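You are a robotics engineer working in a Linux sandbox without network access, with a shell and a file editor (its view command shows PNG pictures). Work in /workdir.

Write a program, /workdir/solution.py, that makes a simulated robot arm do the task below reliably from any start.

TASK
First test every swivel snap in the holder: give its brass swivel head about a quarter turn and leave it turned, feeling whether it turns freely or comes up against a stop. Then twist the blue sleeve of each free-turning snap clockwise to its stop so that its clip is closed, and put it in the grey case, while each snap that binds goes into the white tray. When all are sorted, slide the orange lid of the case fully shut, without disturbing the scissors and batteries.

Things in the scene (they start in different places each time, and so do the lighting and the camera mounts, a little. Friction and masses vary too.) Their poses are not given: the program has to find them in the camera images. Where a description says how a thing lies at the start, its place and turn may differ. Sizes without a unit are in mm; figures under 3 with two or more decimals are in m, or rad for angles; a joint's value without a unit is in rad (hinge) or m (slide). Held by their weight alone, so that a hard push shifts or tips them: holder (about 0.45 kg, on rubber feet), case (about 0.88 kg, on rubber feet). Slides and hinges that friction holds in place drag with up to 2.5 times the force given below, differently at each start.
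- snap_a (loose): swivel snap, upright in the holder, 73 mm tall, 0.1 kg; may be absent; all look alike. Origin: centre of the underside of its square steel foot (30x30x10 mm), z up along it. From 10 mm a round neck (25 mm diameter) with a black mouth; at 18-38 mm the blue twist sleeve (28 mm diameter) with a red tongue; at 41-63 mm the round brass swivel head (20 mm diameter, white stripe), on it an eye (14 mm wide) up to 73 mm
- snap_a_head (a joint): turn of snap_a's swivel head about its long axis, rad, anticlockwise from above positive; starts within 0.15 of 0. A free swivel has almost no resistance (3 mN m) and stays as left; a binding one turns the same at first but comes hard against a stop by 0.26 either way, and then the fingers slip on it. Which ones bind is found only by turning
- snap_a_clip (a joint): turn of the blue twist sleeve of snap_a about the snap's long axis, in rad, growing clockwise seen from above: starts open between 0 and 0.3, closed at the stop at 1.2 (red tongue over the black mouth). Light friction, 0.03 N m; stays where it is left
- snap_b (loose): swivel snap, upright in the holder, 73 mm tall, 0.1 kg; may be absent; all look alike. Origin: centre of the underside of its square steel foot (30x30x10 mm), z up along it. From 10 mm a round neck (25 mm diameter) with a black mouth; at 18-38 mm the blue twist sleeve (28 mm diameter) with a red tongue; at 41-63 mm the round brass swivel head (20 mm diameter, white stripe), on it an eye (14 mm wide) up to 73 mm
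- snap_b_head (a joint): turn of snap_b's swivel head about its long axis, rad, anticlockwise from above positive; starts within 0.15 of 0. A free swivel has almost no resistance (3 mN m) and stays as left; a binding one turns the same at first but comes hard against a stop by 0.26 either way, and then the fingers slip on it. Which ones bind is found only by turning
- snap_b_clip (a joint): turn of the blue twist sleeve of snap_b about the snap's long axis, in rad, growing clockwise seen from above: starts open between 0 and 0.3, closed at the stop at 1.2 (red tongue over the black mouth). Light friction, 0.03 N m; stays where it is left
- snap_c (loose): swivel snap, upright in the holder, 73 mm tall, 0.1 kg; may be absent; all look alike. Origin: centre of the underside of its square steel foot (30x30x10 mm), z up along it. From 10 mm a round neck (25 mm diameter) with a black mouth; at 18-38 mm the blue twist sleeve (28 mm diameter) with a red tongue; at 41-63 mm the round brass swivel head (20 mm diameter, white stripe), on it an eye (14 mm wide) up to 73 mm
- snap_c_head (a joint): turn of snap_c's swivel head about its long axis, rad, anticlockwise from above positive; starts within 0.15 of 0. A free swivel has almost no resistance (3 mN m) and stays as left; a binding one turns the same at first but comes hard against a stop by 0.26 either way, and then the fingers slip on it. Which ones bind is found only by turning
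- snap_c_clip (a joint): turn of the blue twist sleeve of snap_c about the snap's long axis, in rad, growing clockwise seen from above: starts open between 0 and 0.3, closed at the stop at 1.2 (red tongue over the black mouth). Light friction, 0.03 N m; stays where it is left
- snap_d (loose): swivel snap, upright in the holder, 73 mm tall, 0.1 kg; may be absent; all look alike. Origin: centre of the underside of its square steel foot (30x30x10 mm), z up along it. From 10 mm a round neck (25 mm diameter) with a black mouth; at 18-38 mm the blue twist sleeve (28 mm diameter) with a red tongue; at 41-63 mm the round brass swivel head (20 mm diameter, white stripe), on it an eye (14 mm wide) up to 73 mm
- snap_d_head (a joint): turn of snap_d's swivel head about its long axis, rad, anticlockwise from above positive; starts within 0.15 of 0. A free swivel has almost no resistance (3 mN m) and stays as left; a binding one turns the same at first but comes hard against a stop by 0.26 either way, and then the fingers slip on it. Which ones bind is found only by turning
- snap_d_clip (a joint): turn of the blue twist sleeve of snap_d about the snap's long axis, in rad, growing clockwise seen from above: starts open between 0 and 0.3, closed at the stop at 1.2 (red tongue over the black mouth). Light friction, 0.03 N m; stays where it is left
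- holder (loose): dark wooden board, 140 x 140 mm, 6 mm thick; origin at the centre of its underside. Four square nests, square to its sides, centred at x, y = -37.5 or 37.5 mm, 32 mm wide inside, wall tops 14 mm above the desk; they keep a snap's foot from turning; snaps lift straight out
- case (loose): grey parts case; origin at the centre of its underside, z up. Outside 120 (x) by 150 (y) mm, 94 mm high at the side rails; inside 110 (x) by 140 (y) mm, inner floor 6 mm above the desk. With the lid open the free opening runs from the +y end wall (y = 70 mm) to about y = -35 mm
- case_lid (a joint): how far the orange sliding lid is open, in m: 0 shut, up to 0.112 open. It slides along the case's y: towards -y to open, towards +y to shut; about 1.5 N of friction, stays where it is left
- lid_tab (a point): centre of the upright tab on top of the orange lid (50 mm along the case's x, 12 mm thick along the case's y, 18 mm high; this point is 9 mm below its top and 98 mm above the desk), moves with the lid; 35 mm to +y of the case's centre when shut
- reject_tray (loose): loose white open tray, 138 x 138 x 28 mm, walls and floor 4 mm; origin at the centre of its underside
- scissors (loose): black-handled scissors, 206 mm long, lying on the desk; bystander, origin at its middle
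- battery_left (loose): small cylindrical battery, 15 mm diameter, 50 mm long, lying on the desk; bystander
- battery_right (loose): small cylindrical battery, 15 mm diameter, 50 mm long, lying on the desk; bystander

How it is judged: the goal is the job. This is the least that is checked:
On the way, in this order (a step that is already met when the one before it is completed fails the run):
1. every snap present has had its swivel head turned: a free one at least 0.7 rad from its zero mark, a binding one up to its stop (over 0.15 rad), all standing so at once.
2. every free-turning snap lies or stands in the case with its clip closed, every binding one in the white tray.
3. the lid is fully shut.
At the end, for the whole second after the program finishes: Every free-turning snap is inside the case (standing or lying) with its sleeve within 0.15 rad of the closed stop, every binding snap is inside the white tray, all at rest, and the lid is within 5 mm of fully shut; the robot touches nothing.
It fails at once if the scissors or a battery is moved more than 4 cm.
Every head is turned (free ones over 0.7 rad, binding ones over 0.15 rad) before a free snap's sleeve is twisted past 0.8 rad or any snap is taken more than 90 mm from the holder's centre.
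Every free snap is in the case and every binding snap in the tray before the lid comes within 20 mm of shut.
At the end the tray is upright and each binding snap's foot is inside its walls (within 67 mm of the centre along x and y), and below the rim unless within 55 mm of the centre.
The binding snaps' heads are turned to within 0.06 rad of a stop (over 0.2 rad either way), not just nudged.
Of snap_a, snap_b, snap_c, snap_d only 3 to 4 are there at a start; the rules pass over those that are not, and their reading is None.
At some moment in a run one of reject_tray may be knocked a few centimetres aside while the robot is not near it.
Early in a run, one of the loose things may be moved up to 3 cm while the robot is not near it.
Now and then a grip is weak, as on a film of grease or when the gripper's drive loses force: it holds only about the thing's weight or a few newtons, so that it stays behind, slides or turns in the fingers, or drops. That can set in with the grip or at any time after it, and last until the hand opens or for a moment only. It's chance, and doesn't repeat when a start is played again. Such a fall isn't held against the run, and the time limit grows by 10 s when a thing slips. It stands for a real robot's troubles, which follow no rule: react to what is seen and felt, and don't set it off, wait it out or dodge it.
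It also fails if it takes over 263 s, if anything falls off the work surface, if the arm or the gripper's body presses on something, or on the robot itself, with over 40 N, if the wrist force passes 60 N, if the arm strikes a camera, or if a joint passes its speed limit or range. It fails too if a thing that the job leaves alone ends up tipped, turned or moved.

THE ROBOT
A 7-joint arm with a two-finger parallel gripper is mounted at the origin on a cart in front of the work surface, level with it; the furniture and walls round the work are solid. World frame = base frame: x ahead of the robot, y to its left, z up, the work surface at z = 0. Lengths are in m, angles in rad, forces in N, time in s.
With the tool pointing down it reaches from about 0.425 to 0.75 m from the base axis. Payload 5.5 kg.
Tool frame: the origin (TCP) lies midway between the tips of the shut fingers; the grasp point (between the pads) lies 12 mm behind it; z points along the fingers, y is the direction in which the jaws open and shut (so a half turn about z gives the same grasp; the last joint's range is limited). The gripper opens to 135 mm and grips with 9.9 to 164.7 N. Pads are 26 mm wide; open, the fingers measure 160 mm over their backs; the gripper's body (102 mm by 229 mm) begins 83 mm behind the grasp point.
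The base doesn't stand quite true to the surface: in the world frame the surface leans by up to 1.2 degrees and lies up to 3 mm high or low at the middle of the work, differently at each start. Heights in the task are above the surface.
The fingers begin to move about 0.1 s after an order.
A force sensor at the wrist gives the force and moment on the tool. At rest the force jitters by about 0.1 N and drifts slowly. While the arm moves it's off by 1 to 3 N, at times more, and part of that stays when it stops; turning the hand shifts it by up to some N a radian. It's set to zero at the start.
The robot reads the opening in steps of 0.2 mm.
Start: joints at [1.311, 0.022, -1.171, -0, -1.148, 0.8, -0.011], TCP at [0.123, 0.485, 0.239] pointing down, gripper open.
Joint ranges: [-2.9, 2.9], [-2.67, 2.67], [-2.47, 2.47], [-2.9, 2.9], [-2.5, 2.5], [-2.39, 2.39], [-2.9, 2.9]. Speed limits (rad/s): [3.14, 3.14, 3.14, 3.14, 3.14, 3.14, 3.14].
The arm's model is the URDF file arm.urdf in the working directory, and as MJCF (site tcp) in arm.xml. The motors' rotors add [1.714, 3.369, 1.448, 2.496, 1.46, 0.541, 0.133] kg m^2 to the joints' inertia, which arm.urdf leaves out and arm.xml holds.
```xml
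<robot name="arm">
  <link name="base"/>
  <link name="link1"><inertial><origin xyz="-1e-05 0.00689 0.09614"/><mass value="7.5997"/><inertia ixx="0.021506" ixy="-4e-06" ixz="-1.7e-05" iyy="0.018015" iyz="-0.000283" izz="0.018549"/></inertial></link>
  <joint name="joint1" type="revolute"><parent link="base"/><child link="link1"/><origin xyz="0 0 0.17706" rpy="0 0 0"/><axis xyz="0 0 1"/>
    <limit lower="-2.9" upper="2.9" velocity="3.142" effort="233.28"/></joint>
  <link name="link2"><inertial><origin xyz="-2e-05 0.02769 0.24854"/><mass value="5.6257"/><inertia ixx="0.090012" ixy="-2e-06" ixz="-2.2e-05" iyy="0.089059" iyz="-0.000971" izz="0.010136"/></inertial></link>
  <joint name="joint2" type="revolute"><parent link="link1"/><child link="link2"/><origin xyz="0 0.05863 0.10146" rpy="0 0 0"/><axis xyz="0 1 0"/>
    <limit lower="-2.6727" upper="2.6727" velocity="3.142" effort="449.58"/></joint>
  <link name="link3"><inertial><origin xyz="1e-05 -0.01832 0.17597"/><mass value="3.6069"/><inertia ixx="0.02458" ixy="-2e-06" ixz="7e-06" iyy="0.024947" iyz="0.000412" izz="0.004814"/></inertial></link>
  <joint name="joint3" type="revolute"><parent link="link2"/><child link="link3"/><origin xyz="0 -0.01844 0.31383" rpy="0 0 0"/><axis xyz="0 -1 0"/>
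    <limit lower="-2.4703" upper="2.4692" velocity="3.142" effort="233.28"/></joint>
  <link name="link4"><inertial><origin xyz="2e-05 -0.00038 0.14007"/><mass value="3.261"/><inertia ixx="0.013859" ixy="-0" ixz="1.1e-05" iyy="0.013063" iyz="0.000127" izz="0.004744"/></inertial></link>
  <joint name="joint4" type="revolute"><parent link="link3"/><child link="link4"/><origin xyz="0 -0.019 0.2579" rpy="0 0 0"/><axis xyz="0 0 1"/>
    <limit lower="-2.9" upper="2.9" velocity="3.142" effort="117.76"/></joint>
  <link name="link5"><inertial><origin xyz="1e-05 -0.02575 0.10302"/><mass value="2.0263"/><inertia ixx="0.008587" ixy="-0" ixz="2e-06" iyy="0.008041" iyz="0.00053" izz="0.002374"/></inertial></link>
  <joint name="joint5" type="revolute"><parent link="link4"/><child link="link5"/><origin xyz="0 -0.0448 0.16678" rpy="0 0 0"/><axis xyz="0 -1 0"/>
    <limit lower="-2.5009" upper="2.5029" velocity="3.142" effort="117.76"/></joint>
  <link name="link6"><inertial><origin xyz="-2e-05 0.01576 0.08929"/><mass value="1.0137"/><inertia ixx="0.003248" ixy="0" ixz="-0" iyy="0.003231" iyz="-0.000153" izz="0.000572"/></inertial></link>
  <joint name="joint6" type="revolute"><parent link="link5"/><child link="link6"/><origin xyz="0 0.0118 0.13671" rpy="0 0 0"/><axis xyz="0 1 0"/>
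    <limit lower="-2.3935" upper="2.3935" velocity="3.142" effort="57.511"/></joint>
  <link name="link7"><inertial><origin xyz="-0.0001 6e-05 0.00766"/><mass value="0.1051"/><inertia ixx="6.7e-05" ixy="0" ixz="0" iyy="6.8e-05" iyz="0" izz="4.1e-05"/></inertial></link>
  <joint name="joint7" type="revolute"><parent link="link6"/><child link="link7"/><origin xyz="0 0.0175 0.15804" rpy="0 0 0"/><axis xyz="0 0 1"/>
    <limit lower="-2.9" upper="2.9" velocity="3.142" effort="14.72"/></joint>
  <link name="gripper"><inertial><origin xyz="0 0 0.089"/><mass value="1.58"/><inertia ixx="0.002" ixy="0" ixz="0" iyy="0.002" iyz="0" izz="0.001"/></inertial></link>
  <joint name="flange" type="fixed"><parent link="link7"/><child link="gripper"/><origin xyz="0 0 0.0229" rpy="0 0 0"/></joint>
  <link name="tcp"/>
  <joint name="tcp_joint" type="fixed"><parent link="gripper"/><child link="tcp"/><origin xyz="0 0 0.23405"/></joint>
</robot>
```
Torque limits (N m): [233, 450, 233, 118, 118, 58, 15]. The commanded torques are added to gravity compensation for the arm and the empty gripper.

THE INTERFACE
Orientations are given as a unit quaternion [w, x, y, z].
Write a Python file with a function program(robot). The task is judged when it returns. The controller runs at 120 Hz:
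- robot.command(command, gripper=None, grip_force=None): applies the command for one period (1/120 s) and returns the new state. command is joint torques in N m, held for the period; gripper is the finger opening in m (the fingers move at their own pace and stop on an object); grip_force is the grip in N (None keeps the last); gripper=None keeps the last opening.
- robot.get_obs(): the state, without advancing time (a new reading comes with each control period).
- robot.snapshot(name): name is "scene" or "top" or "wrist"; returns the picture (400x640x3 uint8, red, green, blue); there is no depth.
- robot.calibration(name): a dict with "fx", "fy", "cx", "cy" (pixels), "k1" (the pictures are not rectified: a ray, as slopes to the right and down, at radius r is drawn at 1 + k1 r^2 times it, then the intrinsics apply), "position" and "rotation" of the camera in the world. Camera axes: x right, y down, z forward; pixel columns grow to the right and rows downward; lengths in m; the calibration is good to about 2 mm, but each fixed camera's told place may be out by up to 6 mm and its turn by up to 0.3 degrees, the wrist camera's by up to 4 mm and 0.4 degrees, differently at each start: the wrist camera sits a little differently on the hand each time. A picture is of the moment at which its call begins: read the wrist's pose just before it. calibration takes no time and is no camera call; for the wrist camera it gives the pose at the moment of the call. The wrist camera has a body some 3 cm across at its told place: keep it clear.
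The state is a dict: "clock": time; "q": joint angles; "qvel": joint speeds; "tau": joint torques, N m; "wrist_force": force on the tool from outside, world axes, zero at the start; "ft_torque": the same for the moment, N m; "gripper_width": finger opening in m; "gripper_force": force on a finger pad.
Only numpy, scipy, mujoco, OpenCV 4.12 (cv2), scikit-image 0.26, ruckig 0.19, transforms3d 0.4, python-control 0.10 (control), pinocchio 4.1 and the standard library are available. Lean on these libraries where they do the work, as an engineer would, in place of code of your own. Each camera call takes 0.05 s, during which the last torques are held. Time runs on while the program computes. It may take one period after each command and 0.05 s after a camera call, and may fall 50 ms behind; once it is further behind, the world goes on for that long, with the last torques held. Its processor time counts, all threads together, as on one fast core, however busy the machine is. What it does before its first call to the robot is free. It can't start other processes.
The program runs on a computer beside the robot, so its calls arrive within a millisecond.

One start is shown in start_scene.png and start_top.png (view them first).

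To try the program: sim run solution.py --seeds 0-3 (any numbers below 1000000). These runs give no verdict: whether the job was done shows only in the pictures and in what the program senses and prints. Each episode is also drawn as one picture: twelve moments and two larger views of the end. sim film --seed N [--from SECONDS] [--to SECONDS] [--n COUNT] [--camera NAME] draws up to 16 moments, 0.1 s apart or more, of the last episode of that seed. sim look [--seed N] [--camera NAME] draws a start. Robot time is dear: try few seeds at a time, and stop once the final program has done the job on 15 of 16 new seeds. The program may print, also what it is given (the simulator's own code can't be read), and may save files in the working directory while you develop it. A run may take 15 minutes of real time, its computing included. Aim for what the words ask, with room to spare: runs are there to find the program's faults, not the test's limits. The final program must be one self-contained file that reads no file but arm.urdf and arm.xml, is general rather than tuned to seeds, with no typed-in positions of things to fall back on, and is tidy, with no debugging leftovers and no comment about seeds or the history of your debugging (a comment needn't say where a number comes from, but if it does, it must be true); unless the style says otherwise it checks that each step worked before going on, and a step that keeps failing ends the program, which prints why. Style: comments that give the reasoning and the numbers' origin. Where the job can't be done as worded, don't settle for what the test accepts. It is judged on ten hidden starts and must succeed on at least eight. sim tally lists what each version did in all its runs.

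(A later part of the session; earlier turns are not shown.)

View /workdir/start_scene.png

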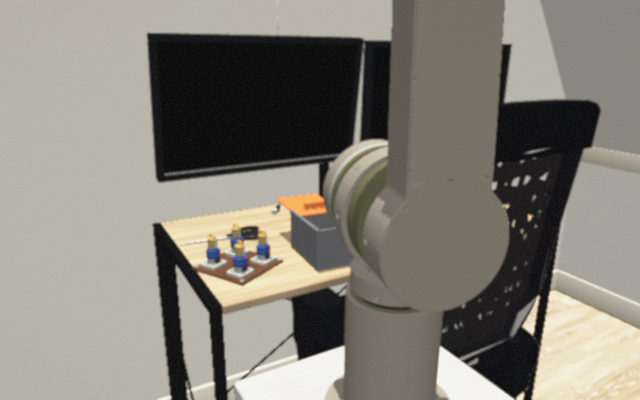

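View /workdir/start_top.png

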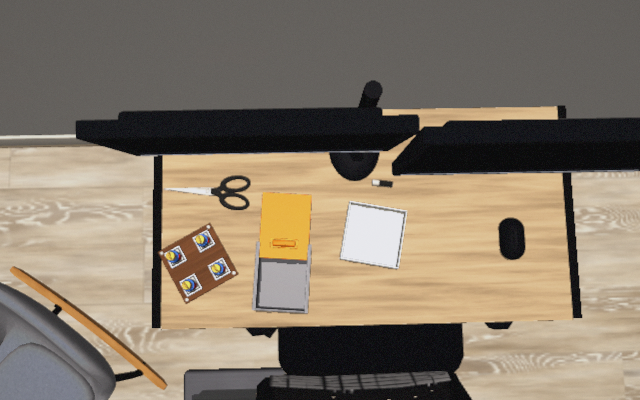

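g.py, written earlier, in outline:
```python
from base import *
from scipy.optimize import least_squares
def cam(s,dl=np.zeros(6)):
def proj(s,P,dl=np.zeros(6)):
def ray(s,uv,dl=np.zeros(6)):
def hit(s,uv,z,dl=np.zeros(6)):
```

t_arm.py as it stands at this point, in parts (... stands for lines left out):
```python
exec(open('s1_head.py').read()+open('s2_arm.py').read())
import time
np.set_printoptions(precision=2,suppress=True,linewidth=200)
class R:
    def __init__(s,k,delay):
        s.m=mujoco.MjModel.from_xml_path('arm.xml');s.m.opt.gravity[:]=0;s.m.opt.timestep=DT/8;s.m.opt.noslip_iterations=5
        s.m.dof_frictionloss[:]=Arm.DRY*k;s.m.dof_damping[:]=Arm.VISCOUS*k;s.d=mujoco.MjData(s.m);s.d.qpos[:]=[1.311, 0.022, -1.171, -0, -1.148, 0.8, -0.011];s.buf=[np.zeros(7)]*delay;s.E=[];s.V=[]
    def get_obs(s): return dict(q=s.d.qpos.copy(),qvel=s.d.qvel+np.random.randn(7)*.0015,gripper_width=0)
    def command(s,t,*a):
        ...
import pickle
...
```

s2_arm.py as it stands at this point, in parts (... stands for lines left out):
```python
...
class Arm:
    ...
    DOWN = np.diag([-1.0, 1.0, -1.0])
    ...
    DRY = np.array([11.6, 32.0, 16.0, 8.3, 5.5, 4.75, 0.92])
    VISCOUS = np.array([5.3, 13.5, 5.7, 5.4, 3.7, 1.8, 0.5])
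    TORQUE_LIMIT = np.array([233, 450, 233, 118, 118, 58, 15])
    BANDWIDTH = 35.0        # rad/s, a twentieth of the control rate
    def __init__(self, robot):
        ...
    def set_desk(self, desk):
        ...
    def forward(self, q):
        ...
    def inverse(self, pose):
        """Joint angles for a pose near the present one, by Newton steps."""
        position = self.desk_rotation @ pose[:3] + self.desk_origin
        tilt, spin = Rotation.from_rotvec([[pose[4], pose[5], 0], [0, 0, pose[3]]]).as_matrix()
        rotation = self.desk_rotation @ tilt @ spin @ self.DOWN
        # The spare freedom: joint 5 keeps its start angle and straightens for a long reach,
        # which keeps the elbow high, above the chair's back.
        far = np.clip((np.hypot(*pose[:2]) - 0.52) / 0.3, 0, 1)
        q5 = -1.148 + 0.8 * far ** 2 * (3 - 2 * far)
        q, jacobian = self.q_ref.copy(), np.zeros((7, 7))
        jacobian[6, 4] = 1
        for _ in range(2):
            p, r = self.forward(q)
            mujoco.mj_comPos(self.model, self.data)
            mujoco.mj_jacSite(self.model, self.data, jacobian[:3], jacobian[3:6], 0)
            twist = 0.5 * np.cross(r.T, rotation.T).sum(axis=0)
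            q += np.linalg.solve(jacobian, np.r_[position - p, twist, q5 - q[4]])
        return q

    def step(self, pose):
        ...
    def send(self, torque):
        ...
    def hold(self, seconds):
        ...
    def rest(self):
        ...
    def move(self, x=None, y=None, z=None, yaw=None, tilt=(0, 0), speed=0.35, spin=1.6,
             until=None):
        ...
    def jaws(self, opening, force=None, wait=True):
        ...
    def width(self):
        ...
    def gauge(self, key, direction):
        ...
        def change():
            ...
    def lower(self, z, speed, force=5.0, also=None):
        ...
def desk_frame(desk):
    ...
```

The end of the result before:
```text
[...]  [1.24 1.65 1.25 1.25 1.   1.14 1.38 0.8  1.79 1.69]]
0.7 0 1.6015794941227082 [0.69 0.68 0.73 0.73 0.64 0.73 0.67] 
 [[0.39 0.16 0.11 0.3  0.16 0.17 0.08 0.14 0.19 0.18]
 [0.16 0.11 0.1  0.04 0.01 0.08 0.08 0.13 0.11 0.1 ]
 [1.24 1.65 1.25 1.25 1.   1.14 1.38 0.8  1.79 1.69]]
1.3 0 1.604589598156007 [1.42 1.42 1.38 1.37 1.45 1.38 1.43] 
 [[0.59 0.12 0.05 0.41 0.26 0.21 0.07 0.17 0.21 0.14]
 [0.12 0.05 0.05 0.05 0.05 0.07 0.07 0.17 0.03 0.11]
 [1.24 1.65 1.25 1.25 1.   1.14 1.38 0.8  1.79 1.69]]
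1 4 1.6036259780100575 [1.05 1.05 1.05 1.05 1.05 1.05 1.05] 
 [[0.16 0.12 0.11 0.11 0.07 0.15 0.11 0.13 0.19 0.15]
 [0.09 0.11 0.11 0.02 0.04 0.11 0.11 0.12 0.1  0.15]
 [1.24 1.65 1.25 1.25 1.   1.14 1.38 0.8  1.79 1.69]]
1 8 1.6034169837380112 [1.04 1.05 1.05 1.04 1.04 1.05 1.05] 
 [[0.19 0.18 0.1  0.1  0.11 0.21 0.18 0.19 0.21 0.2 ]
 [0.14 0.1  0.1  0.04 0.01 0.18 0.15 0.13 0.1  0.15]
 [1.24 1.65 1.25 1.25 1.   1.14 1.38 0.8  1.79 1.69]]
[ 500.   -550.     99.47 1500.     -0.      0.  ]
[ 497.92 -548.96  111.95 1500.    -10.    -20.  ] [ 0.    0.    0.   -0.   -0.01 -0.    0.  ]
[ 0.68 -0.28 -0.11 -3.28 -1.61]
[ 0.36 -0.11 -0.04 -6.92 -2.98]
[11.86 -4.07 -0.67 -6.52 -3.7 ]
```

```bash
cd /workdir; sed -i 's/np.hypot(\*pose\[:2\]) - 0.52/np.hypot(*position[:2]) - 0.52/' s2_arm.py
cat > s3_vis.py <<'E'
# ---------------------------------------------------------------------------------- pictures

class View:
    """One picture, with the geometry to go between its pixels and the desk's frame.

    Colours are judged by log(red/green) and log(green/blue), which shadows hardly change.
    Measured values of the two: desk 0.17, 0.33; board 0.5, 0.4; lid 0.7, 1.1 (the first falls
    to 0.2 where the red is overexposed); brass 0.2, 0.8; tongue over 1, 0; sleeve under -0.4
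    in both; case, tray, dots and stripe near 0, 0.
    """

    def __init__(self, image, calibration, hand=None, opening=None):
        self.hand = hand
        self.focal = np.array([calibration["fx"], calibration["fy"]])
        self.centre = np.array([calibration["cx"], calibration["cy"]])
        self.k1 = calibration["k1"]
        self.told = (np.array(calibration["position"]),
                     Rotation.from_quat(calibration["rotation"], scalar_first=True).as_matrix())
        smooth = cv2.GaussianBlur(image.astype(np.float32), (0, 0), 0.7)
        log = np.log(smooth + 4)            # the 4 keeps the noise in black things small
        self.rg, self.gb = log[..., 0] - log[..., 1], log[..., 1] - log[..., 2]
        self.lit = smooth.max(axis=2) > 22
        warmth = self.rg + self.gb
        sparse = warmth[::4, ::4]
        wood = sparse[(sparse > 0.25) & (sparse < 0.7) & (self.rg[::4, ::4] < 0.3)]
        wood = float(np.median(wood)) if wood.size else 0.5
        self.grey = np.clip((wood - warmth) / (wood - 0.05), 0, 1) * self.lit
        self.seen = np.ones(image.shape[:2], np.uint8)
        self.correct(np.zeros(3), np.zeros(6))
        if hand:
            self.hide_hand(opening)

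    def correct(self, desk, mount):
        """Set the camera's pose from the desk's frame and the wrist mount's error (a shift in
        the hand's frame and a turn in the camera's)."""
        position, rotation = self.told
        if self.hand:
            position = position + self.hand[1] @ mount[:3]
            rotation = rotation @ cv2.Rodrigues(mount[3:])[0]
        desk_rotation, desk_origin = desk_frame(desk)
        self.position = desk_rotation.T @ (position - desk_origin)
        self.rotation = desk_rotation.T @ rotation

    def hide_hand(self, opening):
        """Mask the gripper; 5 mm of margin covers the error of the camera's told place."""
        position, rotation = self.hand
        inner, half = opening / 2 - 0.005, PAD_HALF + 0.005
        for side in (1, -1):
            finger = box((-half, half), (side * inner, side * (inner + FINGER_THICK + 0.012)),
                         (0.005, -CARRIAGE_HEIGHT))
            carriage = box((0, CARRIAGE_HALF + 0.005), (side * inner, side * 0.13),
                           (-CARRIAGE_HEIGHT,))
            for part in (finger, carriage):
                self.hide(part @ rotation.T + position)
        self.seen[325:] = 0                 # the body's edge lies at rows 328 to 345 (measured)

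    def hide(self, points):
        hull = cv2.convexHull(np.clip(self.project(points), -5000, 5000).astype(np.int32))
        cv2.fillConvexPoly(self.seen, hull, 0)

    def project(self, points):
        in_camera = (np.asarray(points) - self.position) @ self.rotation
        slope = in_camera[..., :2] / np.maximum(in_camera[..., 2:], 0.01)
        # Capped far outside the picture, where the lens formula would fold back.
        r2 = np.minimum((slope ** 2).sum(axis=-1, keepdims=True), 2.0)
        return slope * (1 + self.k1 * r2) * self.focal + self.centre

    def ray(self, pixel):
        slope = drawn = (pixel - self.centre) / self.focal
        for _ in range(4):
            slope = drawn / (1 + self.k1 * slope @ slope)
        ray = self.rotation @ np.r_[slope, 1]
        return ray / np.linalg.norm(ray)

    def sample(self, field, pixels):
        """A field's values at the pixels; NaN where they are masked or out of the picture."""
        where = [pixels[..., 1], pixels[..., 0]]
        values = map_coordinates(field, where, order=1, output=np.float32)
        return np.where(map_coordinates(self.seen, where, order=0) > 0, values, np.nan)

    def plan(self, fields, z, centre, half, cell):
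        """The fields redrawn to scale on the plane at height z; indices run along x, then y."""
        nx, ny = np.round(np.broadcast_to(half, 2) / cell).astype(int)
        xy = np.mgrid[-nx:nx + 1, -ny:ny + 1].transpose(1, 2, 0) * cell + centre
        pixels = self.project(np.dstack([xy, np.full(xy.shape[:2], z)]))
        return np.dstack([self.sample(field, pixels) for field in fields]), xy

    def colour(self, name):
        """Mask of a colour; the thresholds lie between the measured values above."""
        rg, gb = self.rg, self.gb
        tests = {
            "grey": lambda: (self.grey > 0.5) & (rg + gb > -0.4),
            "brown": lambda: (rg > 0.31) & (gb < 0.65) & (gb > 0.1),
            "orange": lambda: (gb > 0.65) & (rg + gb > 1.05),
            "brass": lambda: (gb > 0.56) & (rg < 0.42) & (gb > 1.8 * rg),
            "blue": lambda: (rg < -0.2) & (gb < -0.3),
            "red": lambda: (rg > 0.7) & (gb < 0.3),
        }
        return (tests[name]() & self.lit).astype(np.float32)


# Each thing from above: the height it is drawn at, and patches (colour, outline, weight).
# Later patches overwrite earlier ones, so a negative rim comes first.
PATTERNS = {
    "holder": (BOARD_TOP, [("brown", square(BOARD_HALF + 0.015), -1),
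                           ("brown", square(BOARD_HALF), 1)]),
    "tray": (TRAY_TOP, [("grey", square(TRAY_HALF + 0.015), -1),
                        ("grey", square(TRAY_HALF), 1)]),
    "case": (LID_TOP, [("grey", rectangle(-0.060, 0.060, LID_EDGE_OPEN, 0.075), 0.5),
                       ("orange", rectangle(-0.075, 0.075, -0.200, -0.015), -1),
                       ("orange", rectangle(-LID_HALF, LID_HALF, LID_EDGE_OPEN - LID_LENGTH,
                                            LID_EDGE_OPEN), 1)]),
}


def match(view, name, centre, reach, yaws):
    """Rough pose of a thing within reach of centre, by its pattern of colours, or None."""
    cell = 0.004
    z, patches = PATTERNS[name]
    colours = sorted({colour for colour, _, _ in patches})
    n = int(max(np.linalg.norm(outline, axis=1).max() for _, outline, _ in patches) / cell) + 1
    plan, xy = view.plan([view.colour(c) for c in colours], z, centre,
                         np.add(reach, n * cell), cell)
    plan = np.nan_to_num(plan, nan=0.3)     # what is hidden counts neither much for nor against
    best_score, best = 0.35, None           # share of a perfect match
    for yaw in yaws:
        layers = np.zeros((len(colours), 2 * n + 1, 2 * n + 1), np.float32)
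        for colour, outline, weight in patches:
            corners = np.round((turned(outline, yaw)[:, ::-1] / cell + n) * 16).astype(np.int32)
            cv2.fillConvexPoly(layers[colours.index(colour)], corners, weight, shift=4)
        scores = cv2.matchTemplate(plan, np.dstack(layers), cv2.TM_CCORR)
        scores /= layers[layers > 0].sum()
        i, j = np.unravel_index(scores.argmax(), scores.shape)
        if scores[i, j] > best_score:
            best_score, best = scores[i, j], np.r_[xy[i + n, j + n], yaw]
    return best


def find_steps(profiles):
    """Where each row falls from about 1 to about 0, as a fractional index; NaN if nowhere."""
    window = np.lib.stride_tricks.sliding_window_view(profiles, 8, axis=1)
    fall = np.nan_to_num(window[..., :4].mean(axis=2) - window[..., 4:].mean(axis=2))
    rows, at = np.arange(len(profiles)), fall.argmax(axis=1)
    around = window[rows, at]
    high, low = around[:, :2].mean(axis=1), around[:, -2:].mean(axis=1)
    crossing = at - 0.5 + ((around.T - low) / np.maximum(high - low, 0.1)).sum(axis=0)
    return np.where(fall[rows, at] > 0.45, crossing, np.nan)


def fit_box(views, corners, pose):
    """Refine a grey box's pose until its outline lies on the grey-to-wood edges, or None."""
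    for search in (24, 12, 7):              # pixels to either side of the predicted outline
        edges = []
        for view in views:
            pixels = view.project(placed(corners, pose))
            hull = corners[cv2.convexHull(pixels.astype(np.float32), returnPoints=False).ravel()]
            points, along = [], []
            for a, b in zip(hull, np.roll(hull, -1, axis=0)):
                shares = np.arange(0.008, np.linalg.norm(b - a) - 0.006, 0.005)
                along += [(b - a) / np.linalg.norm(b - a)] * len(shares)
                points += [a + share * along[-1] for share in shares]
            points = np.array(points)
            start = view.project(placed(points, pose))
            tangent = view.project(placed(points + 0.001 * np.array(along), pose)) - start
            normal = tangent[:, ::-1] * [1, -1] / np.linalg.norm(tangent, axis=1, keepdims=True)
            normal *= np.sign(((start - pixels.mean(axis=0)) * normal).sum(axis=1))[:, None]
            offsets = np.arange(-search, search + 1)[:, None]
            shift = find_steps(view.sample(view.grey, start[:, None] + offsets * normal[:, None]))
            ok = np.isfinite(shift)
            found = start[ok] + (shift[ok, None] - search) * normal[ok]
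            edges.append((view, points[ok], normal[ok], found))

        def misfit(trial):
            return np.concatenate([((v.project(placed(p, trial)) - f) * n).sum(axis=1)
                                   for v, p, n, f in edges])
        if sum(len(points) for _, points, _, _ in edges) < 25:
            return None
        fit = least_squares(misfit, pose, loss="soft_l1", x_scale=(1, 1, 10), max_nfev=15)
        pose = fit.x
    # Enough of the outline must fit, on sides that between them fix both x and y.
    fitting = np.abs(fit.fun) < 2
    normals = np.concatenate([normal for _, _, normal, _ in edges])[fitting]
    return pose if np.linalg.eigvalsh(normals.T @ normals)[0] > 6 else None


def find_dots(view, pose, search):
    """The holder's corner dots near where pose puts them, as {index: pixel}."""
    cell, dots = 0.0004, {}
    radius = np.hypot(*np.mgrid[-13:14, -13:14]) * cell
    disc = np.clip((DOT_R - radius) / 0.001 + 0.5, 0, 1).astype(np.float32)
    ring = (radius < DOT_R + 0.0013).astype(np.float32)
    template = (disc - disc.sum() / ring.sum()) * ring
    template /= (template * disc).sum()     # a perfect dot scores 1
    for index, dot in enumerate(placed(DOTS, pose)):
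        plan, xy = view.plan([view.grey], dot[2], dot[:2], search + 13 * cell, cell)
        scores = cv2.matchTemplate(np.nan_to_num(plan[..., 0]), template, cv2.TM_CCORR)
        i, j = np.unravel_index(scores.argmax(), scores.shape)
        inside = 0 < min(i, j) and max(i, j) < len(scores) - 1
        if inside and scores[i, j] > 0.6 and np.isfinite(plan[i:i + 27, j:j + 27]).all():
            peak = [(a - c) / (2 * (a - 2 * b + c))     # the top of a parabola
                    for a, b, c in (scores[i - 1:i + 2, j], scores[i, j - 1:j + 2])]
            dots[index] = view.project(np.r_[xy[i + 13, j + 13] + np.multiply(peak, cell), dot[2]])
    return dots


def fit_holder(view, pose):
    """Refine the holder's pose from its dots in one view, or None."""
    dots = find_dots(view, pose, 0.008)
    if len(dots) < 3:
        return None
    model, pixels = DOTS[list(dots)], np.array(list(dots.values()))
    fit = least_squares(lambda trial: (view.project(placed(model, trial)) - pixels).ravel(), pose)
    return fit.x if np.abs(fit.fun).max() < 1.5 else None


def fit_rig(views, poses):
    """Fit holder pose, desk frame and camera mount to the dots in all views; None if they
    disagree. Yawed views reveal the mount's sideways error, a tilted one that along the hand."""
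    sightings = [(view, find_dots(view, pose, 0.008)) for view, pose in zip(views, poses)]
    if any(len(dots) < 2 for _, dots in sightings):
        return None
    # Weak priors from the given errors, scaled so that such an error weighs as 0.2 pixels.
    prior = 0.2 / np.r_[0.02, 0.02, 0.02, [0.004] * 3, [0.007] * 3]

    def misfit(x):
        errors = []
        for view, dots in sightings:
            view.correct(x[3:6], x[6:])
            errors.append(view.project(placed(DOTS[list(dots)], x[:3])) - list(dots.values()))
        return np.r_[np.concatenate(errors).ravel(), prior * x[3:]]
    x = least_squares(misfit, np.r_[poses[0], np.zeros(9)], x_scale="jac").x
    x = least_squares(misfit, x, loss="soft_l1", f_scale=0.3, x_scale="jac", max_nfev=10).x
    if np.percentile(np.abs(misfit(x)[:-9]), 85) > 0.8:
        return None
    return x[:3], x[3:6], x[6:]


def lid_opening(view, case):
    """How far the lid is open, from its orange front edge, or None."""
    ys = np.arange(0.090, -0.060, -0.0005)
    lines = box(np.linspace(-0.04, 0.04, 17), ys, [LID_TOP]).reshape(17, -1, 3)
    not_orange = 1 - np.clip(view.gb, 0, 1)
    edges = find_steps(view.sample(not_orange, view.project(placed(lines, case))))
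    if np.isfinite(edges).sum() < 5:
        return None
    return CASE_INSIDE[1] - (ys[0] - 0.0005 * np.nanmedian(edges))


def mark_bearing(view, xy, mark):
    """Direction from the axis of a snap in its nest to its "stripe" or "tongue", or None.

    Unrolls the side that faces the camera and finds the middle of the mark. Radii, heights
    and widths of the marks are measured.
    """
    if mark == "stripe":
        field, radius, heights, half_width = view.grey, 0.0103, (0.046, 0.059), 0.25
    else:
        field, radius, heights, half_width = view.colour("red"), 0.0153, (0.018, 0.028), 0.40
    towards = view.position[:2] - xy
    bearings = np.arctan2(towards[1], towards[0]) + np.arange(-1.5, 1.51, 0.02)
    points = np.zeros((len(bearings), 6, 3))
    points[..., :2] = (xy + radius * heading(bearings).T)[:, None]
    points[..., 2] = BOARD_TOP + np.linspace(*heights, 6)
    profile = np.nan_to_num(view.sample(field, view.project(points))).mean(axis=1)
    n = round(half_width / 0.02)
    score = np.convolve(profile, np.ones(2 * n + 1) / (2 * n + 1), "same")
    at = score.argmax()
    near = slice(max(at - n - 6, 0), at + n + 7)
    if score[at] < 0.4:
        return None
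    return np.average(bearings[near], weights=np.clip(profile[near] - 0.3 * score[at], 0, None))


@dataclass
class Sighting:
    """A snap seen at large: the middle of its sleeve, and its axis from foot to head."""
    sleeve: np.ndarray
    axis: np.ndarray

    @property
    def upright(self):
        return self.axis[2] > 0.75

    def point(self, height):
        return self.sleeve + (height - SLEEVE_MID) * self.axis


def triangulate_blobs(views, masks, least_area):
    """Centres of the blobs that show in both views with at least that real area."""
    rays, areas = [], []
    for view, mask in zip(views, masks):
        _, _, stats, centres = cv2.connectedComponentsWithStats(mask * view.seen)
        keep = (stats[:, cv2.CC_STAT_AREA] > 60) & (stats[:, cv2.CC_STAT_AREA] < 6000)
        rays.append([view.ray(centre) for centre in centres[keep]])
        areas.append(stats[keep, cv2.CC_STAT_AREA] / view.focal.prod())
    first, second = views[0].position, views[1].position
    cost, points = np.ones((len(rays[0]), len(rays[1]))), {}
    for i, j in np.ndindex(cost.shape):
        s, t = np.linalg.lstsq(np.c_[rays[0][i], -rays[1][j]], second - first, rcond=None)[0]
        a, b = first + s * rays[0][i], second + t * rays[1][j]
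        area = max(areas[0][i] * s ** 2, areas[1][j] * t ** 2)
        if np.linalg.norm(a - b) < 0.007 and 0 < a[2] < 0.16 and least_area < area < 0.0016:
            cost[i, j], points[i, j] = np.linalg.norm(a - b), (a + b) / 2
    return [points[pair] for pair in zip(*linear_sum_assignment(cost)) if pair in points]


def find_snaps(views):
    """The snaps, standing or lying, whose brass head shows in both of two views."""
    def cleaned(mask, gap):
        """Bridge the grooves and the stripe, then drop the thin fringes of other things."""
        mask = cv2.morphologyEx(mask.astype(np.uint8), cv2.MORPH_OPEN, np.ones((2, 2)))
        mask = cv2.morphologyEx(mask, cv2.MORPH_CLOSE, np.ones((gap, gap)))
        return cv2.morphologyEx(mask, cv2.MORPH_OPEN, np.ones((3, 3)))

    # A head covers at least 314 mm^2; of a sleeve only a ring may show round the head.
    heads = triangulate_blobs(views, [cleaned(v.colour("brass"), 7) for v in views], 2e-4)
    sleeves = triangulate_blobs(
        views, [cleaned(v.colour("blue") + v.colour("red"), 3) for v in views], 1e-4)
    snaps = []
    for head in heads:
        sleeve = min(sleeves, key=lambda s: np.linalg.norm(head - s), default=None)
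        if sleeve is None or np.linalg.norm(head - sleeve) > 0.05:
            continue
        axis = (head - sleeve) / np.linalg.norm(head - sleeve)
        if axis[2] > 0.75:
            axis = np.array([0.0, 0.0, 1.0])
        # The head is the less hidden of the two; with its eye, its middle is 54 mm up.
        snaps.append(Sighting(head - (0.054 - SLEEVE_MID) * axis, axis))
    return snaps


E
cat > t_vis.py <<'E'
exec(open('s1_head.py').read()+open('s2_arm.py').read()+open('s3_vis.py').read())
import pickle,time
np.set_printoptions(precision=4,suppress=True,linewidth=200)
S,L=pickle.load(open('d/p1.pkl','rb'))
t=time.time()
def T(n):
    global t; print('   ',n,round(time.time()-t,3)); t=time.time()
top=View(S[0]['im'],S[0]['c']);T('view')
Q=np.arange(-.785,.78,.087)
h=match(top,'holder',(.55,-.25),(.16,.42),Q);T('h')
c=match(top,'case',(.55,-.25),(.16,.42),np.arange(0,6.28,.1));T('c')
CB=box((-.06,.06),(-.075,.075),(0,.094));TB=box((-.069,.069),(-.069,.069),(0,.028))
top.hide(placed(CB,c))
tr=match(top,'tray',(.55,-.25),(.16,.42),Q);T('t');print(h,c,tr)
V={i:View(s['im'],s['c'],s['T'],s['w']) for i,s in enumerate(S) if i in (1,2,3,4,5,6,7,8,9,12,13,14)};T('v')
for ids in ([2,3,4,6],[1,2,3,4,5,6,7,14],[1,3,5,6],[2,3,4]):
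    for v in V.values(): v.correct(np.zeros(3),np.zeros(6))
    ps=[match(V[i],'holder',h[:2],.05,h[2]+np.arange(-.3,.31,.05)) for i in ids];T('m')
    print([len(find_dots(V[i],p,.008)) for i,p in zip(ids,ps)])
    r=fit_rig([V[i] for i in ids],ps);T('rig');print(r, r and (desk_frame(r[1])[0]@np.r_[r[0][:2],0]+desk_frame(r[1])[1]))
    if len(ids)==8: best=r
h,desk,mount=best
for i,v in V.items():
    v.correct(desk,mount);print(i,fit_holder(v,h),[np.round(v.project(placed(DOTS,h))[k]-p,2) for k,p in find_dots(v,h,.008).items()])
    print('     ',[[None if (b:=mark_bearing(v,n,m)) is None else round(float(wrap(b-h[2]-np.pi)),2) for n in placed(NESTS,h)] for m in('stripe','tongue')])
T('')
for i in (1,8,9,12,13):
    m=match(V[i],'case',c[:2],.05,c[2]+np.arange(-.3,.31,.05));f=fit_box([V[i]],CB,c if m is None else m);print('case',i,m,f,f is not None and lid_opening(V[i],f));T('')
for i in (8,9,12):
    m=match(V[i],'tray',tr[:2],.06,Q);f=fit_box([V[i]],TB,m);print('tray',i,m,f);T('')
print(placed(NESTS,h))
for a,b in ((1,8),(7,14),(2,3),(7,8)):
    print([ (s.sleeve,s.axis) for s in find_snaps([V[a],V[b]])]);T('')
def vis(v): return np.uint8(np.dstack([v.colour('blue')+.4*v.colour('grey'),v.colour('brass')+.4*v.colour('grey')+.4*v.colour('orange'),v.colour('red')+.4*v.colour('grey')+.5*v.colour('brown')+v.colour('orange')]).clip(0,1)*200+55*(1-v.seen[...,None]))
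cv2.imwrite('m.png',np.vstack([np.hstack([vis(top),vis(V[2])]),np.hstack([vis(V[8]),vis(V[14])])]))
E
python3 t_vis.py
```

View /workdir/m.png

```text
    view 0.033
    h 0.033
    c 1.349
    t 0.024
[ 0.498 -0.11  -0.611] [ 0.506 -0.302  1.7  ] [ 0.474 -0.51   0.607]
    v 0.268
    m 0.207
Traceback (most recent call last):
  File "/workdir/t_vis.py", line 19, in <module>
    print([len(find_dots(V[i],p,.008)) for i,p in zip(ids,ps)])
               ~~~~~~~~~^^^^^^^^^^^^^
  File "<string>", line 467, in find_dots
  File "<string>", line 87, in placed
TypeError: 'NoneType' object is not subscriptable
```

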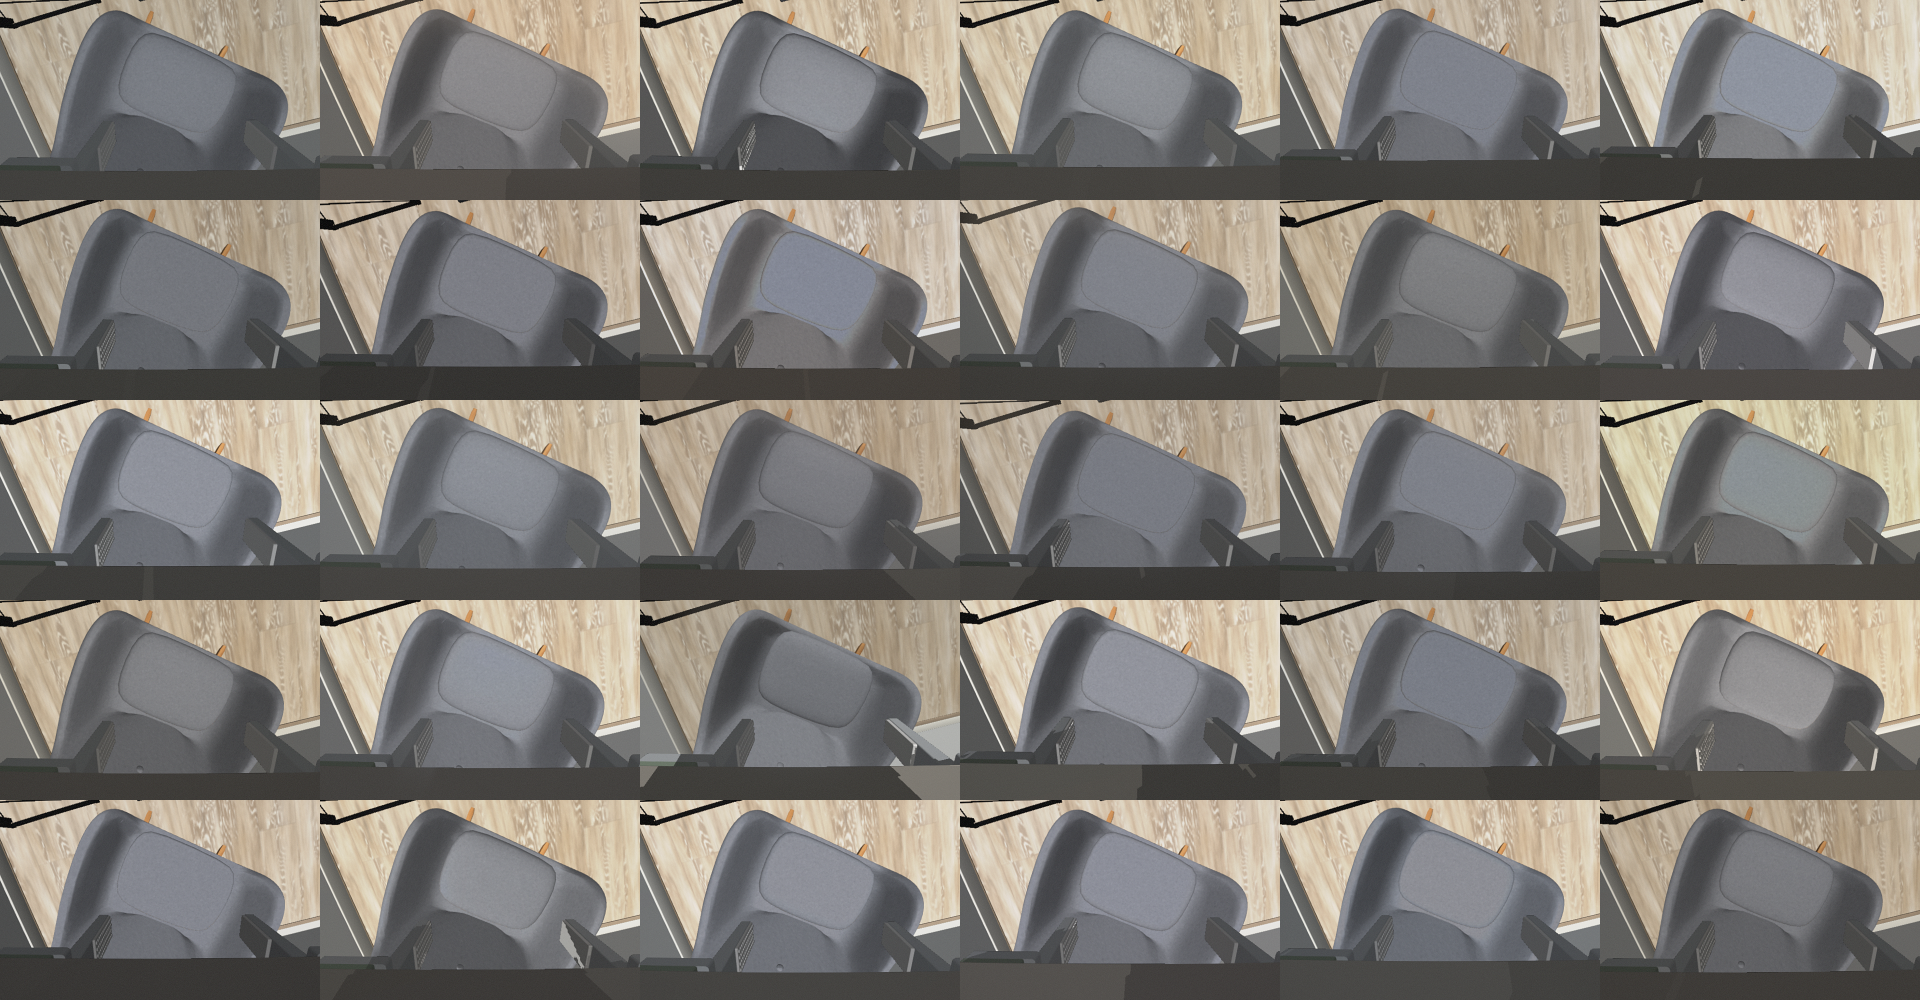

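```bash
cd /workdir; cat > t2.py <<'E'
src=open('t_vis.py').read()
exec(src[:src.index('for ids in')].replace('np.arange(0,6.28,.1)','[1.7]'))
for i in V: print(i,match(V[i],'holder',h[:2],.05,h[2]+np.arange(-.3,.31,.05)))
exec(src[src.index('def vis'):].replace('V[14]','V[6]'))
E
python3 t2.py
```

View /workdir/m.png

```text
    view 0.025
    h 0.025
    c 0.039
    t 0.023
[ 0.498 -0.11  -0.611] [ 0.506 -0.302  1.7  ] [ 0.474 -0.51   0.607]
    v 0.266
1 None
2 None
3 None
4 None
5 None
6 None
7 None
8 [ 0.494 -0.11  -0.611]
9 None
12 None
13 [ 0.494 -0.11  -0.711]
14 None
```

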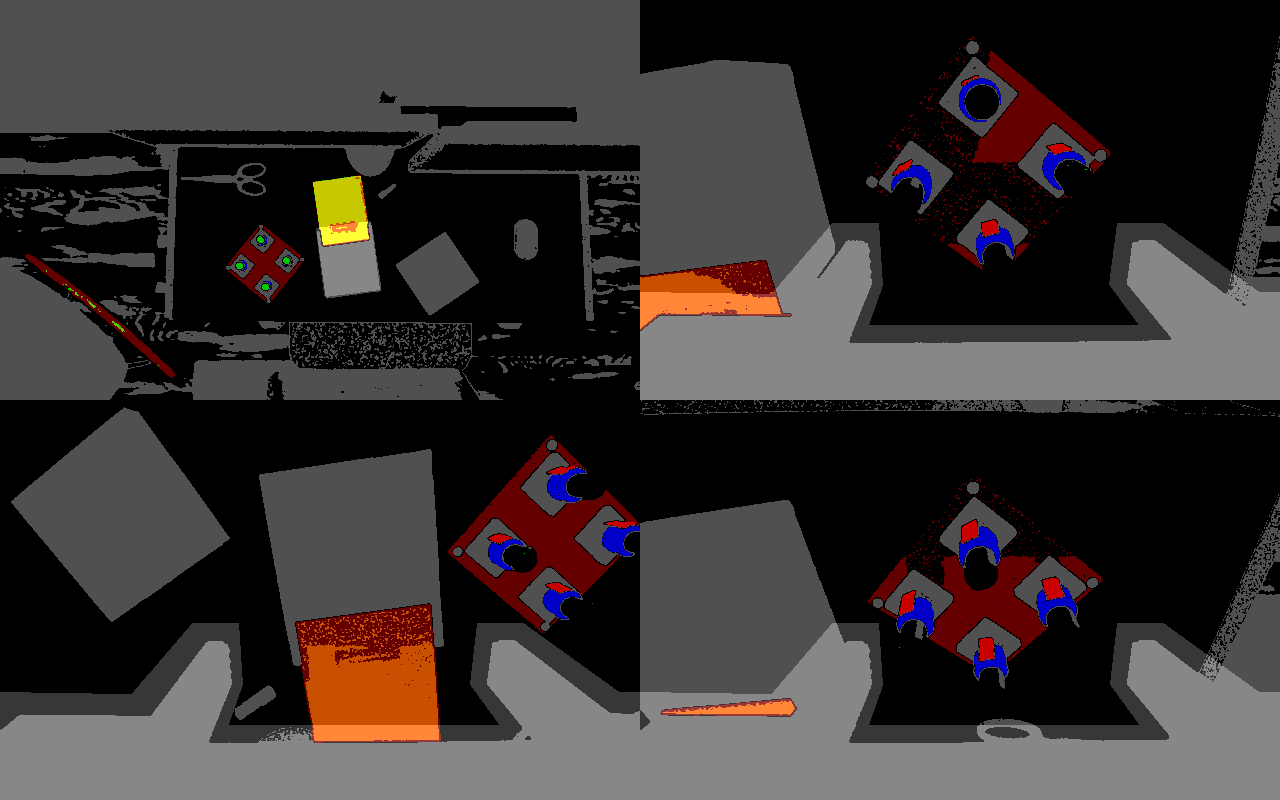

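```bash
cd /workdir; python3 - <<'E'
from g import *
import matplotlib; matplotlib.use('Agg'); import matplotlib.pyplot as P
f,ax=P.subplots(1,2,figsize=(18,9))
for a,ims in zip(ax,([S[i]['im'][:330] for i in (2,6,8)],[cv2.imread(f'd/look/top_{s}.png')[170:310,170:480,::-1] for s in range(30)])):
    r=np.concatenate([chroma(i)[0].ravel() for i in ims]);g=np.concatenate([chroma(i)[1].ravel() for i in ims]);c=np.concatenate([i.reshape(-1,3) for i in ims])
    H,xe,ye=np.histogram2d(r,g,150,[[-.8,1.4],[-.8,1.6]]);a.imshow(np.log(H.T+1),origin='lower',extent=[-.8,1.4,-.8,1.6],cmap='turbo');a.set_xticks(np.arange(-.8,1.4,.2));a.set_yticks(np.arange(-.8,1.6,.1));a.grid(alpha=.3)
P.tight_layout();P.savefig('m.png',dpi=90)
a,b=chroma(S[2]['im'])
for n,(u,v) in dict(brass=(342,103),brasslit=(434,172),boardsh=(290,140),boardlit=(370,140),desk=(520,100),desksh=(230,80),lid=(40,300),case=(60,150)).items(): print(n,a[v-2:v+3,u-2:u+3].mean().round(2),b[v-2:v+3,u-2:u+3].mean().round(2),S[2]['im'][v,u])
E
```

View /workdir/m.png

```text
brass 0.17 0.47 [116  98  60]
brasslit 0.09 0.54 [242 221 130]
boardsh 0.28 0.19 [55 37 32]
boardlit 0.35 0.29 [107  74  61]
desk 0.09 0.2 [204 186 153]
desksh 0.09 0.17 [97 90 73]
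lid 0.5 0.69 [241 147  72]
case -0.05 -0.03 [67 72 69]
```

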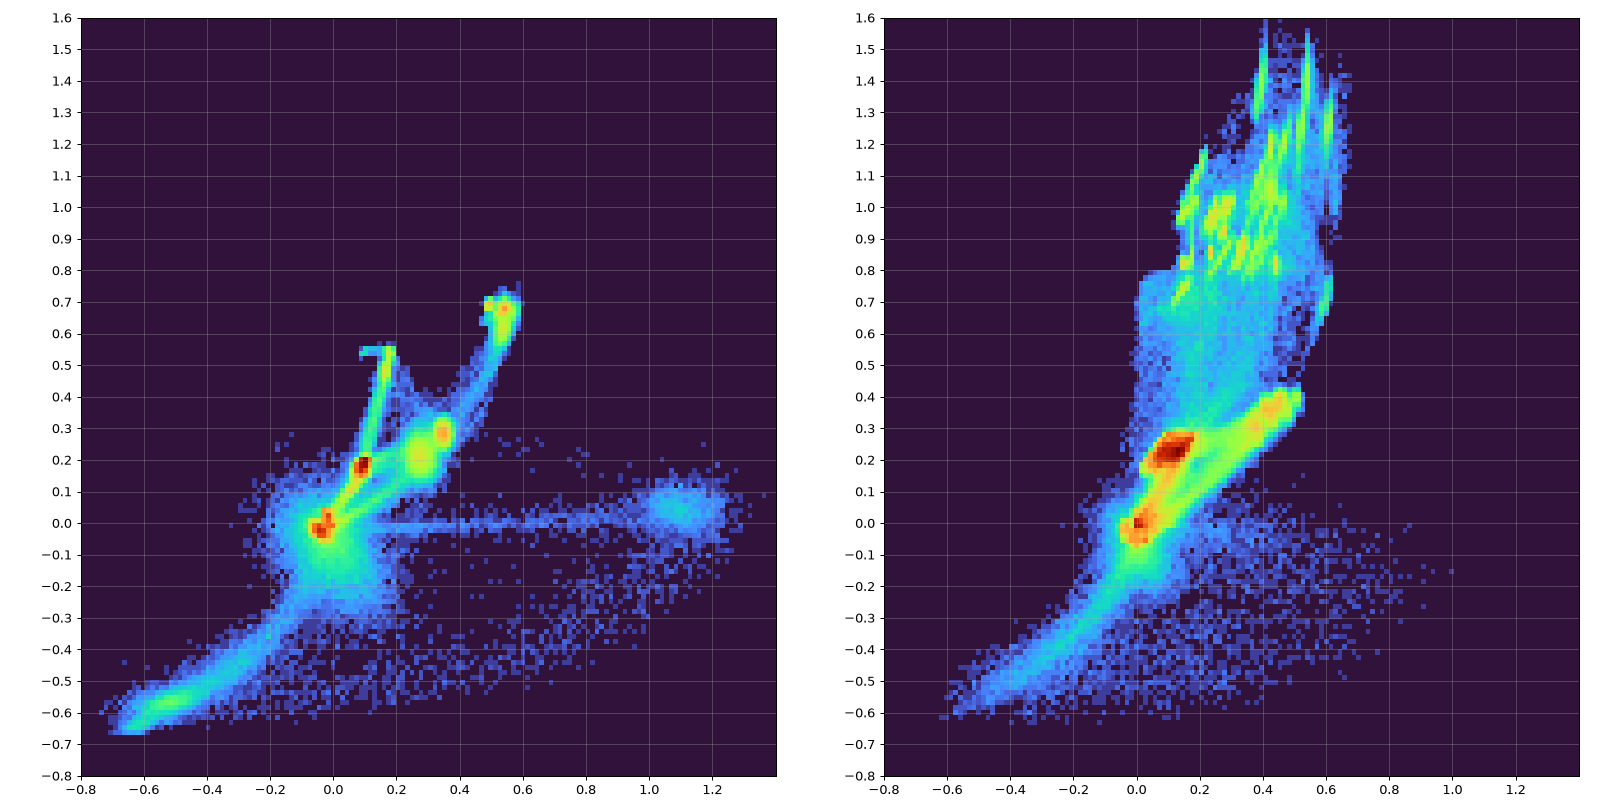

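```bash
cd /workdir; python3 - <<'E'
s=open('s3_vis.py').read()
a=s.index('    Colours are judged');b=s.index('    """',a)
s=s[:a]+'''    Colours are judged by log(red/green) and log(green/blue), which shadows hardly change,
    less the desk's own values, which takes out the light's tint. Measured that way:
    case, tray, dots and stripe -0.12, -0.2; board 0.2, 0.05; brass 0.06, 0.3; sleeve -0.6,
    -0.75; tongue 1.0, -0.15; lid 0.43, 0.45 (towards 0, 1 where its red is overexposed).
'''+s[b:]
a=s.index('        self.rg, self.gb = log');b=s.index('        self.seen = np.ones')
s=s[:a]+'''        rg, gb = log[..., 0] - log[..., 1], log[..., 1] - log[..., 2]
        self.lit = smooth.max(axis=2) > 22
        sparse = np.dstack([rg[::4, ::4], gb[::4, ::4]]).reshape(-1, 2)
        wood = sparse[(np.abs(sparse - WOOD) < 0.1).all(axis=1)]
        wood = np.median(wood, axis=0) if len(wood) > 500 else WOOD
        self.rg, self.gb = rg - float(wood[0]), gb - float(wood[1])
        self.grey = np.clip((self.rg + self.gb) / -0.28, 0, 1) * self.lit
'''+s[b:]
s=s.replace('class View:','''WOOD = (0.10, 0.21)         # the desk's usual log(red/green) and log(green/blue) (measured)


class View:''')
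a=s.index('            "grey": lambda');b=s.index('        }\n        return (tests')
s=s[:a]+'''            "grey": lambda: (self.grey > 0.55) & (rg + gb > -0.7),
            "brown": lambda: (rg > 0.1) & (gb > -0.1) & (gb < 0.26),
            "orange": lambda: (gb > 0.26) & (rg + gb > 0.52),
            "brass": lambda: (gb > 0.14) & (rg < 0.2) & (gb > 1.5 * rg),
            "blue": lambda: (rg < -0.3) & (gb < -0.45),
            "red": lambda: (rg > 0.5) & (gb < 0.15),
'''+s[b:]
s=s.replace("1 - np.clip(view.gb, 0, 1)","1 - np.clip((view.rg + view.gb + 0.3) / 1.0, 0, 1)")
open('s3_vis.py','w').write(s)
E
python3 t_vis.py
```

View /workdir/m.png

```text
    view 0.072
    h 0.025
    c 1.298
    t 0.024
[ 0.498 -0.11  -0.698] [ 0.51  -0.302  1.7  ] [ 0.474 -0.51   0.607]
    v 0.273
    m 0.206
[3, 3, 3, 3]
    rig 0.101
(array([ 0.4935, -0.1108, -0.6657]), array([0.0106, 0.0014, 0.0067]), array([ 0.0019, -0.0019,  0.0011, -0.0002,  0.0047,  0.002 ])) [ 0.4935 -0.1108  0.0048]
    m 0.482
[4, 3, 3, 3, 4, 3, 3, 4]
    rig 0.212
(array([ 0.4935, -0.1108, -0.6665]), array([0.009 , 0.0006, 0.0062]), array([ 0.0016, -0.0018,  0.0012,  0.001 ,  0.0046,  0.0023])) [ 0.4935 -0.1108  0.0049]
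    m 0.21
[4, 3, 4, 3]
    rig 0.115
(array([ 0.4935, -0.1108, -0.6708]), array([ 0.009 , -0.0006,  0.0059]), array([ 0.001 , -0.0009,  0.0006,  0.003 ,  0.0018,  0.0058])) [ 0.4935 -0.1108  0.0052]
    m 0.154
[3, 3, 3]
    rig 0.081
(array([ 0.4935, -0.1108, -0.6659]), array([0.0134, 0.0017, 0.0079]), array([ 0.0014, -0.0018,  0.0003,  0.0015,  0.0045,  0.002 ])) [ 0.4935 -0.1108  0.0056]
1 [ 0.4937 -0.1109 -0.6667] [array([ 0.13, -1.11]), array([-0.09,  0.03]), array([ 0.23, -0.05]), array([0.03, 0.1 ])]
      [[-0.27, 0.33, 2.24, -0.97], [0.91, 0.99, None, 1.18]]
2 [ 0.4935 -0.1108 -0.6666] [array([-0.12, -0.08]), array([ 0.06, -0.13]), array([-0.1,  0.1])]
      [[-0.16, 0.3, 0.65, -0.99], [0.92, 0.96, None, 1.19]]
3 [ 0.4935 -0.1109 -0.6663] [array([-0.  ,  0.05]), array([0.11, 0.09]), array([-0.03, -0.06])]
      [[2.95, -2.82, -2.28, -3.12], [0.95, None, 1.51, 1.14]]
4 [ 0.4935 -0.1108 -0.6663] [array([-0.01,  0.15]), array([-0.07, -0.12]), array([0.01, 0.02])]
      [[-0.13, 0.67, -0.06, 0.18], [0.85, None, None, 0.61]]
5 [ 0.4935 -0.1107 -0.6678] [array([ 0.1 , -0.04]), array([-0.08, -0.02]), array([0.93, 0.07]), array([-0.19,  0.18])]
      [[-0.04, -1.04, -0.63, -0.14], [None, None, None, None]]
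6 [ 0.4936 -0.1109 -0.667 ] [array([ 0.17, -0.18]), array([ 0.05, -0.19]), array([-0.14,  0.03])]
      [[-0.14, -0.05, -0.1, 0.13], [0.93, 0.93, 1.15, 1.12]]
7 [ 0.4934 -0.1108 -0.6669] [array([-0.11,  0.11]), array([-0.07,  0.09]), array([-0.03,  0.22])]
      [[-0.29, 0.16, -0.09, -0.9], [0.92, 0.94, 1.22, 1.18]]
8 [ 0.4933 -0.1111 -0.6674] [array([0.28, 0.16]), array([0.16, 0.32]), array([0.25, 0.32])]
      [[3.0, None, -2.86, 3.11], [0.96, 0.98, 1.17, 1.16]]
9 None []
      [[None, None, None, None], [None, None, None, None]]
12 None []
      [[None, None, None, None], [None, None, None, None]]
13 None [array([-0.05,  0.1 ]), array([0.11, 0.35])]
      [[-0.12, 0.12, 0.02, -0.25], [0.92, 0.93, 1.16, 1.15]]
14 [ 0.4935 -0.1109 -0.6662] [array([-0.19, -0.09]), array([-0.04,  0.03]), array([0.02, 0.07]), array([0.34, 0.02])]
      [[-1.11, -1.0, -1.79, 0.13], [0.94, 0.96, None, None]]
     0.192
case 1 [ 0.502 -0.298  1.7  ] [ 0.5    -0.3022  1.7187] 0.10865013301372528
     0.172
case 8 [ 0.502 -0.302  1.7  ] [ 0.4996 -0.3029  1.7157] 0.10867541837692263
     0.172
case 9 [ 0.506 -0.334  1.8  ] None False
     0.196
case 12 [ 0.502 -0.302  1.7  ] [ 0.5003 -0.3033  1.7123] 0.10886201250553132
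     0.194
case 13 [ 0.502 -0.298  1.7  ] [ 0.4999 -0.3027  1.7117] 0.10726863265037537
     0.21
tray 8 [ 0.47  -0.51   0.607] [ 0.4733 -0.5117  0.589 ]
     0.095
tray 9 [ 0.474 -0.514  0.607] [ 0.4727 -0.5133  0.5893]
     0.109
tray 12 [ 0.474 -0.51   0.607] [ 0.4733 -0.5121  0.5882]
     0.09
[[ 0.5462 -0.1046]
 [ 0.4872 -0.0582]
 [ 0.4408 -0.1171]
 [ 0.4998 -0.1635]]
[(array([ 0.4415, -0.1165,  0.0351]), array([0., 0., 1.])), (array([ 0.4787, -0.0693,  0.0252]), array([0.4812, 0.6824, 0.5503])), (array([ 0.5007, -0.1633,  0.0369]), array([0., 0., 1.])), (array([ 0.5471, -0.1037,  0.0346]), array([0., 0., 1.]))]
     0.014
[(array([ 0.5021, -0.1636,  0.0336]), array([0., 0., 1.])), (array([ 0.547 , -0.104 ,  0.0378]), array([0., 0., 1.]))]
     0.013
[(array([ 0.4411, -0.117 ,  0.0391]), array([0., 0., 1.])), (array([ 0.4872, -0.0583,  0.0371]), array([0., 0., 1.])), (array([ 0.5452, -0.1046,  0.0379]), array([0., 0., 1.]))]
     0.013
[(array([ 0.4417, -0.1163,  0.035 ]), array([0., 0., 1.])), (array([ 0.4789, -0.0669,  0.0238]), array([0.4828, 0.5423, 0.6876])), (array([ 0.5007, -0.1633,  0.037 ]), array([0., 0., 1.])), (array([ 0.5472, -0.104 ,  0.0352]), array([0., 0., 1.]))]
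     0.018
```

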